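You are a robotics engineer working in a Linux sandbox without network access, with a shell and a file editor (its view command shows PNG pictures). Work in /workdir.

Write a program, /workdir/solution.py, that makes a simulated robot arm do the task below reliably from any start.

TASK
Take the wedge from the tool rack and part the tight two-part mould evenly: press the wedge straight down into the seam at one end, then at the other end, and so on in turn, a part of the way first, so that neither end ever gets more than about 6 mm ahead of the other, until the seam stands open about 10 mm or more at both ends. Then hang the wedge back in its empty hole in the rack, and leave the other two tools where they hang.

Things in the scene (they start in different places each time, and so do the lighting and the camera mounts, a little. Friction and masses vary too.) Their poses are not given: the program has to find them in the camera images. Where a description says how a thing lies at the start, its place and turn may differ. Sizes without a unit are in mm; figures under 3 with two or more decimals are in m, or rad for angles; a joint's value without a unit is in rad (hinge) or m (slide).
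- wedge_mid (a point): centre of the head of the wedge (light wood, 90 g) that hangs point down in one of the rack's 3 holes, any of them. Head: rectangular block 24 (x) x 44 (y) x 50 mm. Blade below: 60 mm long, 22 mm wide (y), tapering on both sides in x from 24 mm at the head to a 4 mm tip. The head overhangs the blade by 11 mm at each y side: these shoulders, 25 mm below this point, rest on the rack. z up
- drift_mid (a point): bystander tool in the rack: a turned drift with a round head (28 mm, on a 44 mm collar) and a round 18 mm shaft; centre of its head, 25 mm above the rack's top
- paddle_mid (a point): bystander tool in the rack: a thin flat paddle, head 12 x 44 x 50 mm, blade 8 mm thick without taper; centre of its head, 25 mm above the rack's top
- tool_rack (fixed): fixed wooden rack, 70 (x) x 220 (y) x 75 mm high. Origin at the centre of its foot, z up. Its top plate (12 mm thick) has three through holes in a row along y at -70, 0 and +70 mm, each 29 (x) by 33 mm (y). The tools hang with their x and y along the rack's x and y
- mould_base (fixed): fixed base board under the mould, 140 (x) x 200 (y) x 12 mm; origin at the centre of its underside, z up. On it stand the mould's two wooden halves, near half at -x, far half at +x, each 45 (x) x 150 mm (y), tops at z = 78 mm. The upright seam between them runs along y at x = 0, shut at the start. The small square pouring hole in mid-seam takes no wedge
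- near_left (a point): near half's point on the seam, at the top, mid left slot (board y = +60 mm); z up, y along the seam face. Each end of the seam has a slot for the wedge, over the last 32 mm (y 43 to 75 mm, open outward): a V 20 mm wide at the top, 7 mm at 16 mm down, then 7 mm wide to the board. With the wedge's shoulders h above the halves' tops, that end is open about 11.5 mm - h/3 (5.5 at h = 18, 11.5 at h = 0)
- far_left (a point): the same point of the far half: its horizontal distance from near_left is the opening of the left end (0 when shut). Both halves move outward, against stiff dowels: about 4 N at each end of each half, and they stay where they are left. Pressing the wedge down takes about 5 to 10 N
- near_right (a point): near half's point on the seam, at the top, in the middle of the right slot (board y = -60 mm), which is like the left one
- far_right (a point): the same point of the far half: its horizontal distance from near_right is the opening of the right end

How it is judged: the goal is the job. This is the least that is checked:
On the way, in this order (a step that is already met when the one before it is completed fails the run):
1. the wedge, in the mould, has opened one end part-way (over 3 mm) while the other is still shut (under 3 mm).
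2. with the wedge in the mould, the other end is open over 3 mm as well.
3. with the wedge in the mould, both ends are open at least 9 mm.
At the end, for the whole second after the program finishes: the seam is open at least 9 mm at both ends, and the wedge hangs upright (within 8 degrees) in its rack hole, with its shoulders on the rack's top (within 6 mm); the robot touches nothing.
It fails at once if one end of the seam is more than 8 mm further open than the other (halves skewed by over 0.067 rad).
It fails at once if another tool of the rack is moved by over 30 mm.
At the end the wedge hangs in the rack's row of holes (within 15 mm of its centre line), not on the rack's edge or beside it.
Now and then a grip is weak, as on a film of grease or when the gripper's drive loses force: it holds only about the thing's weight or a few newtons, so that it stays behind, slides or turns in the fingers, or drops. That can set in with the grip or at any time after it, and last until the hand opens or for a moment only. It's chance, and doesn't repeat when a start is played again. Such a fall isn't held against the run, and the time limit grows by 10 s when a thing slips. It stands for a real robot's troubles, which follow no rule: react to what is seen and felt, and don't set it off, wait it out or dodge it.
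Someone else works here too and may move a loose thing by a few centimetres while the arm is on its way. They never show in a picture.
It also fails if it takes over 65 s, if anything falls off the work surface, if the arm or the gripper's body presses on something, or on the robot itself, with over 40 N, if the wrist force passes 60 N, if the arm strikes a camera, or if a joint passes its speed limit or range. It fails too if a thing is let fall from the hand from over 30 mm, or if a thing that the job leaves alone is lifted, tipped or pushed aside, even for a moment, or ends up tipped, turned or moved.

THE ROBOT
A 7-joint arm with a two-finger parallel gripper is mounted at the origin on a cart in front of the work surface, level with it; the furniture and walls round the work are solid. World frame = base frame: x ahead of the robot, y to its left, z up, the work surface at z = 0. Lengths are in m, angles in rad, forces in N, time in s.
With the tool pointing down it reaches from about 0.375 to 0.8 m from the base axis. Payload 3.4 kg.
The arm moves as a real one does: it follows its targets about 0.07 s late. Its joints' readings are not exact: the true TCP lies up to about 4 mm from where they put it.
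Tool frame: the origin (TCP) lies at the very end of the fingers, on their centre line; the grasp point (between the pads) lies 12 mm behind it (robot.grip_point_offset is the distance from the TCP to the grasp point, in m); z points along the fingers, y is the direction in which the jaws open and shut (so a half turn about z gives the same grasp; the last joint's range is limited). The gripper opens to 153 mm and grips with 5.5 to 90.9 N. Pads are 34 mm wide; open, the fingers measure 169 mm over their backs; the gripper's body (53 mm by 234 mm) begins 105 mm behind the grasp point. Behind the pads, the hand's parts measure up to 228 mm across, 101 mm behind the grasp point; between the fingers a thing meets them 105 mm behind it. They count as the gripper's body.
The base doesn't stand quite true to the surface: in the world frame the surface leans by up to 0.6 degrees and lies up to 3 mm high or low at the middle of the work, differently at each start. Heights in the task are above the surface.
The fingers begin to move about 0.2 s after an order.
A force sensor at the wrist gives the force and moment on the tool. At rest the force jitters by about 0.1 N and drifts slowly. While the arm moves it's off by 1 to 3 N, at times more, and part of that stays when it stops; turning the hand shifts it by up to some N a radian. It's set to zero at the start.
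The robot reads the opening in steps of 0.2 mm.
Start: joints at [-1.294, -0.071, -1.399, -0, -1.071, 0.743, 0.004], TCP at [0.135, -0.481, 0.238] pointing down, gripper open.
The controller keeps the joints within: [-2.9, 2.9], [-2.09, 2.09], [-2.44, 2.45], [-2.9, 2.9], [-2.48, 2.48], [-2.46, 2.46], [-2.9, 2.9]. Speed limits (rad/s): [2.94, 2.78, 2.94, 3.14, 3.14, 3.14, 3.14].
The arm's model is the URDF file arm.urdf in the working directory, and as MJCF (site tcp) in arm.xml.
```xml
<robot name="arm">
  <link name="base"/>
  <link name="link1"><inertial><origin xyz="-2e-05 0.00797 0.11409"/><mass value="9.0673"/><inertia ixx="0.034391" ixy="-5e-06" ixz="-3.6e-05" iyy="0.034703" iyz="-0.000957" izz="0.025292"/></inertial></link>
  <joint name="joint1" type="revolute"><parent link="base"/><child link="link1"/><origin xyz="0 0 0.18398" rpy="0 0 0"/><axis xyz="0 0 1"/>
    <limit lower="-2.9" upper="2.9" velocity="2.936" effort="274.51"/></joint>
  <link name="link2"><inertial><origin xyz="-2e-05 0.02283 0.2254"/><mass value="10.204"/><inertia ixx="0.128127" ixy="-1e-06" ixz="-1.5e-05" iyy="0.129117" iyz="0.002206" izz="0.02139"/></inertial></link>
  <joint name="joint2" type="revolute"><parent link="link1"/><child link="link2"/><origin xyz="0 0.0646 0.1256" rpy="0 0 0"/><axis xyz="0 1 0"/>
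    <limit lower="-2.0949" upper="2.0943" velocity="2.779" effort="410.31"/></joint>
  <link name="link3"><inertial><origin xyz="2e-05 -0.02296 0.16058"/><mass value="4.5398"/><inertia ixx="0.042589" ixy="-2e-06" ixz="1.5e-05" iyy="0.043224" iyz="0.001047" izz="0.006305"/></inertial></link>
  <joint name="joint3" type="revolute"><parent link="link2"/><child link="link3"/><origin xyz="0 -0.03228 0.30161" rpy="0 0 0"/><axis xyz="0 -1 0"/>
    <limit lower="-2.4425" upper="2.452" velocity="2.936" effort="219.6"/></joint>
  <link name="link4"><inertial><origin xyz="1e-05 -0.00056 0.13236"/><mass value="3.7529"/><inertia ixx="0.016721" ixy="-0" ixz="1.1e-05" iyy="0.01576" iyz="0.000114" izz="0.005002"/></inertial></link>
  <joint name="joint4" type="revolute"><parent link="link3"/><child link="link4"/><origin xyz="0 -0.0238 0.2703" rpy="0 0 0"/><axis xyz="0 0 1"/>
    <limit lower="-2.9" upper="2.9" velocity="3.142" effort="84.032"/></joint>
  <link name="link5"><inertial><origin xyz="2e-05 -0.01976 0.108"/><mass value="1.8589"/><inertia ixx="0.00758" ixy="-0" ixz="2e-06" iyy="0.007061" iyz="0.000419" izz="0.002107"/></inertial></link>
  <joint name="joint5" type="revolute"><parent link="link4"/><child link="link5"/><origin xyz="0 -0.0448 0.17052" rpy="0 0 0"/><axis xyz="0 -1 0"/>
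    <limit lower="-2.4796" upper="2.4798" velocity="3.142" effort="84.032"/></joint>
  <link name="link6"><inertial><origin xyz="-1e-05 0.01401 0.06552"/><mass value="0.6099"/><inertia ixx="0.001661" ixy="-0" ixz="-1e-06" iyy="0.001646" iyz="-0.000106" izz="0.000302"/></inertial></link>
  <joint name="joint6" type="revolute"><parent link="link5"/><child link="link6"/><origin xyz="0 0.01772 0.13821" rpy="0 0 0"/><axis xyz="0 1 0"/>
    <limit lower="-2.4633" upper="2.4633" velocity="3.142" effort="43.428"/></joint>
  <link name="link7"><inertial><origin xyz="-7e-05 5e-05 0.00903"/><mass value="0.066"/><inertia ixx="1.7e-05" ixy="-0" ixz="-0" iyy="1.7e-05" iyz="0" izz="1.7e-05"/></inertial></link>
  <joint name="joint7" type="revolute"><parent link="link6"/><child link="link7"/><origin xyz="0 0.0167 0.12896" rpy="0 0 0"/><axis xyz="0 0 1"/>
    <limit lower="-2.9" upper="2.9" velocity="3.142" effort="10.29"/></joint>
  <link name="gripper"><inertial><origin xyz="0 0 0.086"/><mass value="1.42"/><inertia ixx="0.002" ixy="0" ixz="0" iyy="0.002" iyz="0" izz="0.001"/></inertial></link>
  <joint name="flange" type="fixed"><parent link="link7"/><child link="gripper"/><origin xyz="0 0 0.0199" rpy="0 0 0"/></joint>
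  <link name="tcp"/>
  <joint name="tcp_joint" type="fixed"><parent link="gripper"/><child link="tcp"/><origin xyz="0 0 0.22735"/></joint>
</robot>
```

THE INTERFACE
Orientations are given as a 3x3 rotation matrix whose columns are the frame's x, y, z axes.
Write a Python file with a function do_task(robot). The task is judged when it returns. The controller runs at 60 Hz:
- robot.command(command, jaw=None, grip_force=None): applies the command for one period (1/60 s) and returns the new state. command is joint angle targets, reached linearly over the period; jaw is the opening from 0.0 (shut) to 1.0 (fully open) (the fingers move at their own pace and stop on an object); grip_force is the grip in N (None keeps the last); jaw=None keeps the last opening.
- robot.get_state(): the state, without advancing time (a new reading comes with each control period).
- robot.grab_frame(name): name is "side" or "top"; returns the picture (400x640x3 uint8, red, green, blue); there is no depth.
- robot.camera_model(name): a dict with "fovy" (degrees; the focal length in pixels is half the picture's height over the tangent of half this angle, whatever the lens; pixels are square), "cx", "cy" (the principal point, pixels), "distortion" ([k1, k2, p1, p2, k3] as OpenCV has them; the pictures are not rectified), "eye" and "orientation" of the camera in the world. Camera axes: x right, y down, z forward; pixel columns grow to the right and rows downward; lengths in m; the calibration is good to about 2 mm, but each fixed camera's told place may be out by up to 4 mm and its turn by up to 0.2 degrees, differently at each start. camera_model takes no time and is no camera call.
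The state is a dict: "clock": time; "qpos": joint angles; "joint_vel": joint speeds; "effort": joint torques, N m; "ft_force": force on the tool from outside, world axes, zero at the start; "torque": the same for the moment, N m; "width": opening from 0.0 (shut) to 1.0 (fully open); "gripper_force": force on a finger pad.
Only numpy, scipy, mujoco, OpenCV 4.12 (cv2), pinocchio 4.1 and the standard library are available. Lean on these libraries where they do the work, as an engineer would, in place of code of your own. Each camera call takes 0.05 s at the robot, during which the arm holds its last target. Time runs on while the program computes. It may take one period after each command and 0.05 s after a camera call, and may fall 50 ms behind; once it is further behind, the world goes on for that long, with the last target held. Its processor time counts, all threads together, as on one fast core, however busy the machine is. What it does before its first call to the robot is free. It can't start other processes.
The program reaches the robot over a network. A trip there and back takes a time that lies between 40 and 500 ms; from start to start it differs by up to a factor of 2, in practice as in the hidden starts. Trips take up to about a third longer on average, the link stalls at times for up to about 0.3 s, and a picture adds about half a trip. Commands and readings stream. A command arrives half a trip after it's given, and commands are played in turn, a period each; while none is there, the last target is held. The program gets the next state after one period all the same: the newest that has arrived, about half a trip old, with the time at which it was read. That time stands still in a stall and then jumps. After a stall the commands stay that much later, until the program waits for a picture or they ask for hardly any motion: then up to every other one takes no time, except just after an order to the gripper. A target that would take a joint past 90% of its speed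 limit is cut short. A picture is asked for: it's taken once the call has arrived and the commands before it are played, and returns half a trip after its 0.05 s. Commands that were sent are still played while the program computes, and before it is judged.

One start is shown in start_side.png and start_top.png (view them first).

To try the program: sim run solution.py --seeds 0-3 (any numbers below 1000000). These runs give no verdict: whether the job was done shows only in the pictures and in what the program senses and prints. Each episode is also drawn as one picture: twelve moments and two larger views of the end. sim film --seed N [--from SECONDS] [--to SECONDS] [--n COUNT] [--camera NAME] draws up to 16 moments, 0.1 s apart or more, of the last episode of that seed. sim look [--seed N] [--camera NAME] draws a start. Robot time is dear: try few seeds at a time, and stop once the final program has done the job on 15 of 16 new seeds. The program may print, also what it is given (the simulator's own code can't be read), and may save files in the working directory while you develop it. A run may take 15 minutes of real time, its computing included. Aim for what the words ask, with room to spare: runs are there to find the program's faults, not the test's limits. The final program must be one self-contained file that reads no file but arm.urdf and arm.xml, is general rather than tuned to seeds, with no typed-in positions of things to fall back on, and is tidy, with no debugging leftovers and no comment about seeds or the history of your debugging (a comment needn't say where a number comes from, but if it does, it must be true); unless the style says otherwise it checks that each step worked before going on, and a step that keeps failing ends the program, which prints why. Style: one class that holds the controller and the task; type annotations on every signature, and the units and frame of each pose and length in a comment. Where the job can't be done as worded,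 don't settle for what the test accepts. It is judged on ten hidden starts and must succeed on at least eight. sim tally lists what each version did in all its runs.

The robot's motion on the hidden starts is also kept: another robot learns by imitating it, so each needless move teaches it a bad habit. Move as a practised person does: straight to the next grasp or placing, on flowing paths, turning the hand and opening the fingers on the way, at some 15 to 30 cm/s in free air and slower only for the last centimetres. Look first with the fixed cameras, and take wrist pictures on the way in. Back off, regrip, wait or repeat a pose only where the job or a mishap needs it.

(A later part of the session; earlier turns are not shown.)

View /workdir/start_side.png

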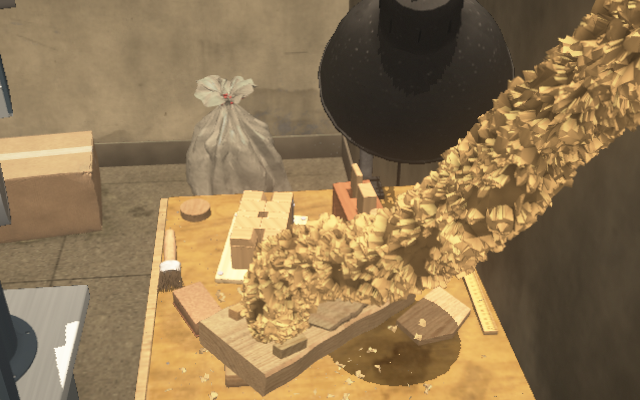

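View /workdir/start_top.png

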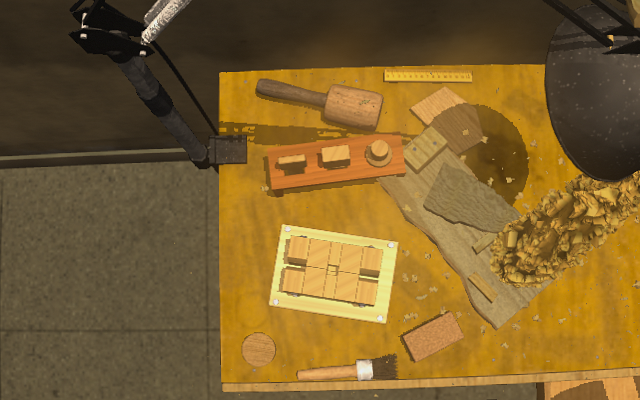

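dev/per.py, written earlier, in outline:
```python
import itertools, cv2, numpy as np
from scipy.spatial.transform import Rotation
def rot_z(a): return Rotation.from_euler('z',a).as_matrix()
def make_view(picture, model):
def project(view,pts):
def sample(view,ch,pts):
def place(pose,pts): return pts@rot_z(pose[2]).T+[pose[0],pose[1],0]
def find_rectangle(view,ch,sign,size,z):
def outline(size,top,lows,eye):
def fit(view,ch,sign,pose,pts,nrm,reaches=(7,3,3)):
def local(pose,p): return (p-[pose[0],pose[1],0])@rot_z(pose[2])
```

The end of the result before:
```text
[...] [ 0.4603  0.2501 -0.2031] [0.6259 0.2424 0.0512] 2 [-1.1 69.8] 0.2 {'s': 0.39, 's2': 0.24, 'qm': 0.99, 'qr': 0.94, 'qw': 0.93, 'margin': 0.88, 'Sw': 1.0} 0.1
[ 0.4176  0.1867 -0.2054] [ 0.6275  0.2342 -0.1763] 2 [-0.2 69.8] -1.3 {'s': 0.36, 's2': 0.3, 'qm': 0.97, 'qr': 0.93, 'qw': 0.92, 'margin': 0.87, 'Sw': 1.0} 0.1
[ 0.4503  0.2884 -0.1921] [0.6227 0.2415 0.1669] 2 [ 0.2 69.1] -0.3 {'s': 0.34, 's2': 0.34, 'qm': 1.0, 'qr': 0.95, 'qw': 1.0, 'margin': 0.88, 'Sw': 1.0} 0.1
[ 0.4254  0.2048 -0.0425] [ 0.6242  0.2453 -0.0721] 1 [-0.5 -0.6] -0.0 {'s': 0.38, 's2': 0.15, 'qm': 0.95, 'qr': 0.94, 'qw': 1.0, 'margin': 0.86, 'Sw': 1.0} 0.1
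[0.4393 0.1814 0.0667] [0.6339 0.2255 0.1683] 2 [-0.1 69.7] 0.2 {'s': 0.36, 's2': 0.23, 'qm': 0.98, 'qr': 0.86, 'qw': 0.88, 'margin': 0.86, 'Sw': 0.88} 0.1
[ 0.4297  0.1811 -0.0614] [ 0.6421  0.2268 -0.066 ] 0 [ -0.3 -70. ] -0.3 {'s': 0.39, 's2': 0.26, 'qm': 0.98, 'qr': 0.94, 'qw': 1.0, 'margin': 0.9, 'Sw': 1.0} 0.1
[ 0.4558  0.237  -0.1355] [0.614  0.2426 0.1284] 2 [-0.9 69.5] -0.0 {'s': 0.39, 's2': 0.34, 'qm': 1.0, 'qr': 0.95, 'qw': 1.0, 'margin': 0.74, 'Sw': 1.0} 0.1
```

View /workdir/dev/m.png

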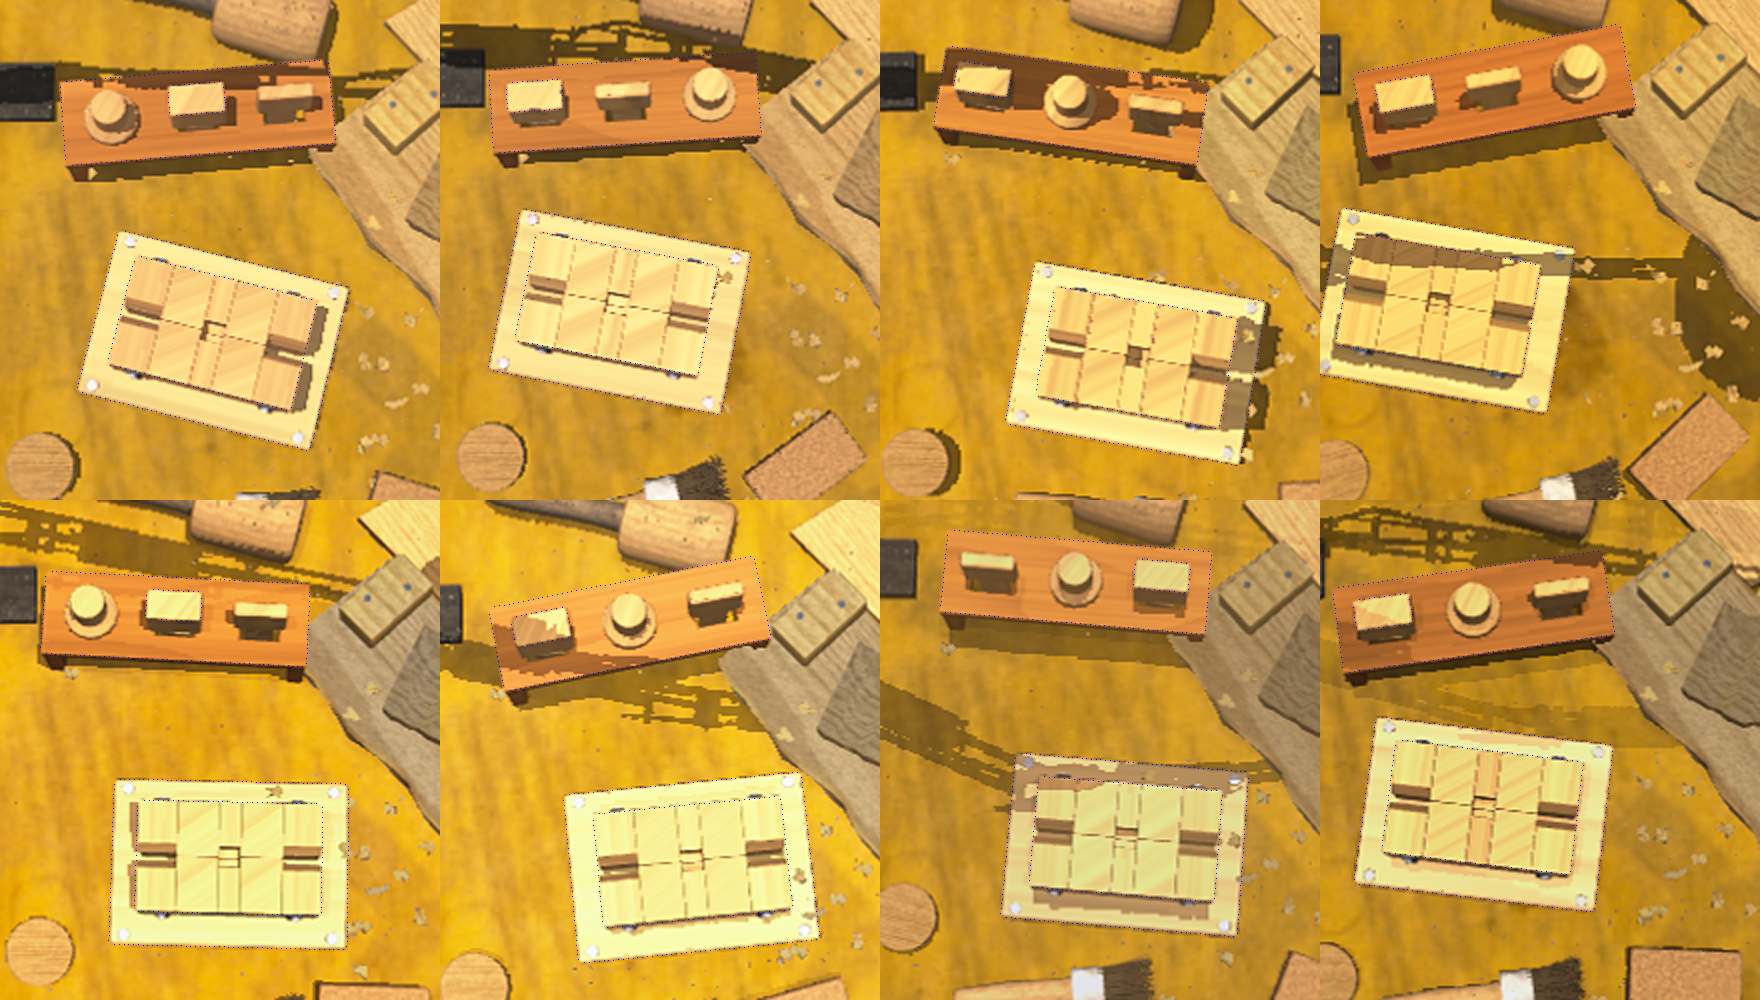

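```bash
cd /workdir/dev; (sed '/^if __name__/,$d' per.py; cat <<'E'
import mujoco, pickle, time, os
DT=1/60
R0=np.array([[0,1,0],[1,0,0],[0,0,-1.]])
class P:
    def __init__(s,robot):
        s.r=robot; s.m=mujoco.MjModel.from_xml_path('arm.xml'); s.d=mujoco.MjData(s.m)
        s.st=robot.get_state(); s.q=s.st['qpos'].copy(); s.q0=s.q.copy()
        p,R=s.fk(s.q); s.pose=np.r_[p,np.arctan2(R[1,1],R[0,1])]; s.log=[]; s.pics=[]; s.jaw=None; s.f=None; s.tag=''
    def fk(s,q):
        s.d.qpos[:]=q; mujoco.mj_kinematics(s.m,s.d); mujoco.mj_comPos(s.m,s.d)
        return s.d.site_xpos[0].copy(),s.d.site_xmat[0].reshape(3,3).copy()
    def step(s,pose):
        Rt=rot_z(pose[3])@R0; J=np.zeros((6,7)); W=np.array([0,1,1,3,1,1,0])
        for k in range(3):
            p,R=s.fk(s.q); mujoco.mj_jacSite(s.m,s.d,J[:3],J[3:],0)
            e=np.r_[pose[:3]-p,Rotation.from_matrix(Rt@R.T).as_rotvec()]; Ji=np.linalg.pinv(J)
            s.q=s.q+Ji@e+(np.eye(7)-Ji@J)@(W*(s.q0-s.q))*(.05 if k==0 else 0)
        s.pose=pose.copy(); s.st=s.r.command(s.q,s.jaw,s.f)
        s.log.append(dict(s.st,cmd=pose.copy(),tcp=s.fk(s.st['qpos'])[0],tag=s.tag))
    def glide(s,legs,blend=.25):
        P=[s.pose];T=[0]
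        for p,v in legs:
            T.append(T[-1]+max(np.linalg.norm(p[:3]-P[-1][:3])/v,abs(p[3]-P[-1][3])/1.3,1e-4));P.append(p)
        n=int(blend/DT); t=np.arange(-n,T[-1]/DT+n+1)*DT; w=np.hanning(n+2)[1:-1]; w/=w.sum()
        X=np.array([np.convolve(np.interp(t,T,c),w,'valid') for c in np.array(P).T]).T
        for x in X[2:]: s.step(x)
    def wait(s,t):
        for _ in range(int(t/DT)): s.step(s.pose)
    def pic(s,tag):
        s.pics.append((tag,s.r.grab_frame('side'),s.r.grab_frame('top'),s.fk(s.r.get_state()['qpos'])[0],s.pose.copy()))
def do_task(robot):
    s=P(robot); top=robot.grab_frame('top'); side=robot.grab_frame('side'); v=make_view(top,robot.camera_model('top'))
    m,r,w,j,q=scene(v); print(m,r,w,j)
    try:
        at=lambda f,x,y,z: np.r_[place(f,np.array([x,y,z])),f[2]+np.pi]
        G=.013
        a=s.pose; b=at(w,0,0,.2); c=np.array([.30,0,.27,0]); c=2*c-(a+b)/2
        legs=[]
        for u in np.linspace(0,1,21)[1:]:
            p=(1-u)**2*a+2*u*(1-u)*np.array([.25,.12,.3,0])+u*u*b; p[3]=a[3]+(b[3]-a[3])*min(1,u*1.05)
            legs.append((p,.3))
        s.jaw=.37; s.f=10; s.tag='app'
        s.glide(legs+[(at(w,0,0,.14),.2),(at(w,0,0,.075+G),.12)],.4); s.pic('pregrasp')
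        s.tag='close'; s.jaw=0; s.wait(.9); s.f=60; s.wait(.4); s.pic('grasp')
        e=1 if w[1]>m[1] else -1
        s.tag='carry'
        s.glide([(at(w,0,0,.075+G+.08),.15),(at(w,-.045,0,.075+G+.08),.25),(at(m,0,e*.061,.078+G+.075),.25)]); s.pic('hover')
        for k,o in enumerate((4.3,8,11,11)):
            h=(11.5-o)*3e-3; s.tag='in%d'%k
            s.glide([(at(m,0,e*.061,.078+G+.045),.1),(at(m,0,e*.061,.078+G+h),.03)]); s.wait(.2); s.pic('bottom%d'%k)
            s.tag='out%d'%k
            legs=[(at(m,0,e*.061,.078+G+.075),.12)]; e=-e
            legs+=[(at(m,0,e*.061,.078+G+.075),.2)] if k<3 else [(at(w,-.045,0,.075+G+.08),.25),(at(w,0,0,.075+G+.08),.2)]
            s.glide(legs); s.pic('hover%d'%k)
        s.tag='hang'; s.glide([(at(w,0,0,.075+G+.015),.1),(at(w,0,0,.075+G-.001),.02)]); s.wait(.3)
        s.tag='open'; s.jaw=.37; s.wait(.5); s.glide([(at(w,0,0,.17),.15)]); s.pic('end')
    finally:
        pickle.dump(dict(log=s.log,pics=s.pics,m=m,r=r,w=w,top=top,side=side,top_m=robot.camera_model('top'),side_m=robot.camera_model('side')),open('/workdir/dev/run_%d.pkl'%(time.time()*1000),'wb'))
E
) > proto.py
python - <<'E'
import numpy as np
a=np.array([.135,-.481,.238]);c=np.array([.25,.12,.3])
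for b in ([.63,.16,.2],[.63,.32,.2]):
  print(np.array([(1-u)**2*a+2*u*(1-u)*c+u*u*np.array(b) for u in np.linspace(0,1,11)]).round(3))
E
```

```text
[[ 0.135 -0.481  0.238]
 [ 0.161 -0.366  0.249]
 [ 0.192 -0.263  0.256]
 [ 0.228 -0.171  0.261]
 [ 0.269 -0.09   0.262]
 [ 0.316 -0.02   0.26 ]
 [ 0.368  0.038  0.254]
 [ 0.426  0.086  0.245]
 [ 0.489  0.122  0.234]
 [ 0.557  0.146  0.218]
 [ 0.63   0.16   0.2  ]]
[[ 0.135 -0.481  0.238]
 [ 0.161 -0.365  0.249]
 [ 0.192 -0.257  0.256]
 [ 0.228 -0.156  0.261]
 [ 0.269 -0.064  0.262]
 [ 0.316  0.02   0.26 ]
 [ 0.368  0.096  0.254]
 [ 0.426  0.164  0.245]
 [ 0.489  0.224  0.234]
 [ 0.557  0.276  0.218]
 [ 0.63   0.32   0.2  ]]
```

```bash
cd /workdir; sed -i 's/np.array(\[.25,.12,.3,0\])/np.array([.26,.12,.28,0])/' dev/proto.py; sim run dev/proto.py --seeds 0-1; ls pics
```

```text
seed 0: ran (29.6 s, 0.19 s of it while the program computed)
  peaks (forces smoothed over 0.04 s; joint_speed as a share of its limit): {'wrist_N': 19.1, 'joint_speed': 0.37}
  printed:
    [ 0.45665337  0.23137796 -0.24477433] [0.63632847 0.24433671 0.08685246] [0.63626314 0.24395872 0.08782849] 1
seed 1: ran (30.18 s, 0.12 s of it while the program computed)
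  peaks (forces smoothed over 0.04 s; joint_speed as a share of its limit): {'wrist_N': 17.82, 'joint_speed': 0.38}
  printed:
    [ 0.45027295  0.28842748 -0.19213546] [0.62267913 0.24154656 0.16688715] [0.61141299 0.3097539  0.16217209] 2
seed 0 drawn, picture: /workdir/pics/film_10_0.png
seed 1 drawn, picture: /workdir/pics/film_10_1.png
2 run
film_10_0.png
film_10_1.png
look_1.png
look_2.png
look_3.png
look_4.png
look_5.png
look_6.png
look_7.png
part_0_0.png
```

View /workdir/pics/film_10_0.png

```bash
cd /workdir/dev; python -c "import matplotlib" ; cat > show.py <<'E'
import pickle,glob,sys,numpy as np,cv2
from per import rot_z
def plot(series,t,labels,W=1800,H=200,marks=()):
    out=[]
    for ys,lab in zip(series,labels):
        im=np.full((H,W,3),255,np.uint8); ys=np.array(ys).reshape(len(t),-1); lo,hi=ys.min(),ys.max()+1e-6
        X=lambda x:(np.array(x)-t[0])/(t[-1]-t[0])*(W-70)+60; Y=lambda y:H-8-(y-lo)/(hi-lo)*(H-20)
        for s in np.arange(np.ceil(t[0]),t[-1]): cv2.line(im,(int(X(s)),0),(int(X(s)),H),(230,230,230)); cv2.putText(im,'%d'%s,(int(X(s)),H-2),0,.35,(0,0,0))
        st=10**np.floor(np.log10((hi-lo)/2)); st*=2 if (hi-lo)/st>10 else 1
        for y in np.arange(np.ceil(lo/st)*st,hi,st): cv2.line(im,(55,int(Y(y))),(W,int(Y(y))),(220,220,220)); cv2.putText(im,'%.3g'%y,(0,int(Y(y))+4),0,.4,(0,0,0))
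        for k in range(ys.shape[1]): cv2.polylines(im,[np.c_[X(t),Y(ys[:,k])].astype(np.int32)],False,[(0,0,255),(0,160,0),(255,0,0)][k%3])
        cv2.putText(im,lab,(70,14),0,.5,(0,0,0)); out.append(im)
    return np.vstack(out)
def curves(d,t0=0,t1=99):
    L=[l for l in d['log'] if t0<l['clock']<t1]; g=lambda k:np.array([l[k] for l in L]); R=rot_z(d['m'][2])
    return plot([g('ft_force')@R,g('torque')@R,np.c_[g('tcp')[:,2],g('cmd')[:,2]]*1e3,np.c_[g('width')*153,g('gripper_force')].clip(0,90)],g('clock'),['F','T','z','width, grip'])
if __name__=='__main__':
    F=sorted(glob.glob('run_*.pkl'))[-2:]; D=[pickle.load(open(f,'rb')) for f in F]
    cv2.imwrite('m.png',np.vstack([curves(d,3) for d in D]))
    d=D[0]
    cv2.imwrite('z.png',np.vstack([np.hstack([cv2.resize(p[1][60:290,200:400,::-1],None,fx=2.2,fy=2.2,interpolation=cv2.INTER_CUBIC) for p in d['pics'][i:i+4]]) for i in (0,4,8)]))
    cv2.imwrite('y.png',np.vstack([np.hstack([p[2][60:400,120:560,::-1] for p in d['pics'][i:i+4]]) for i in (0,4,8)]))
E
python show.py
```

View /workdir/dev/m.png

View /workdir/dev/z.png

View /workdir/dev/y.png

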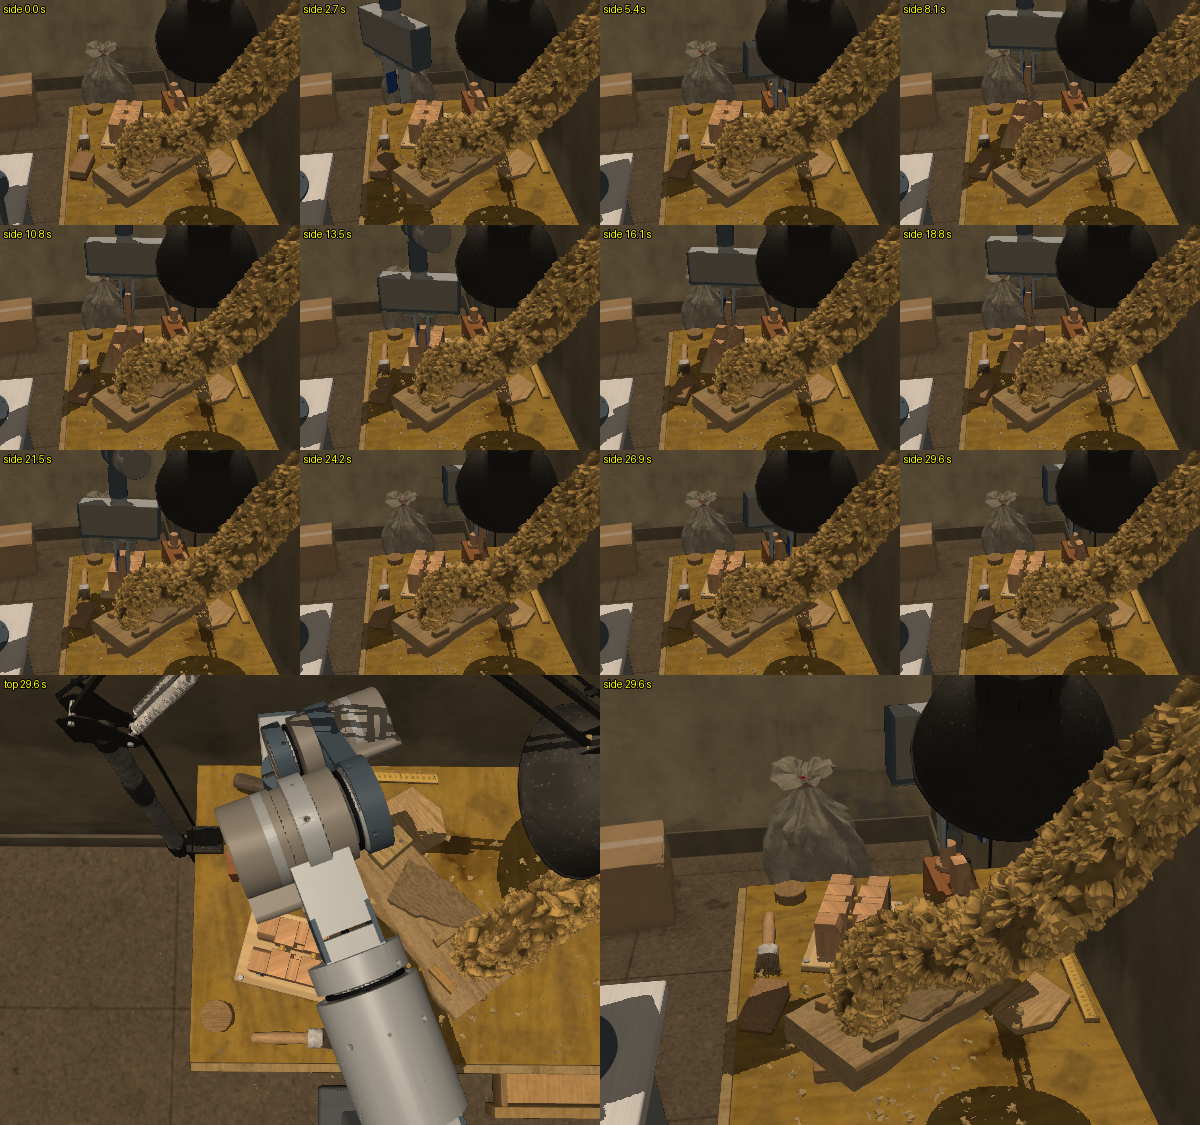

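```text
Traceback (most recent call last):
  File "<string>", line 1, in <module>
    import matplotlib
ModuleNotFoundError: No module named 'matplotlib'
```

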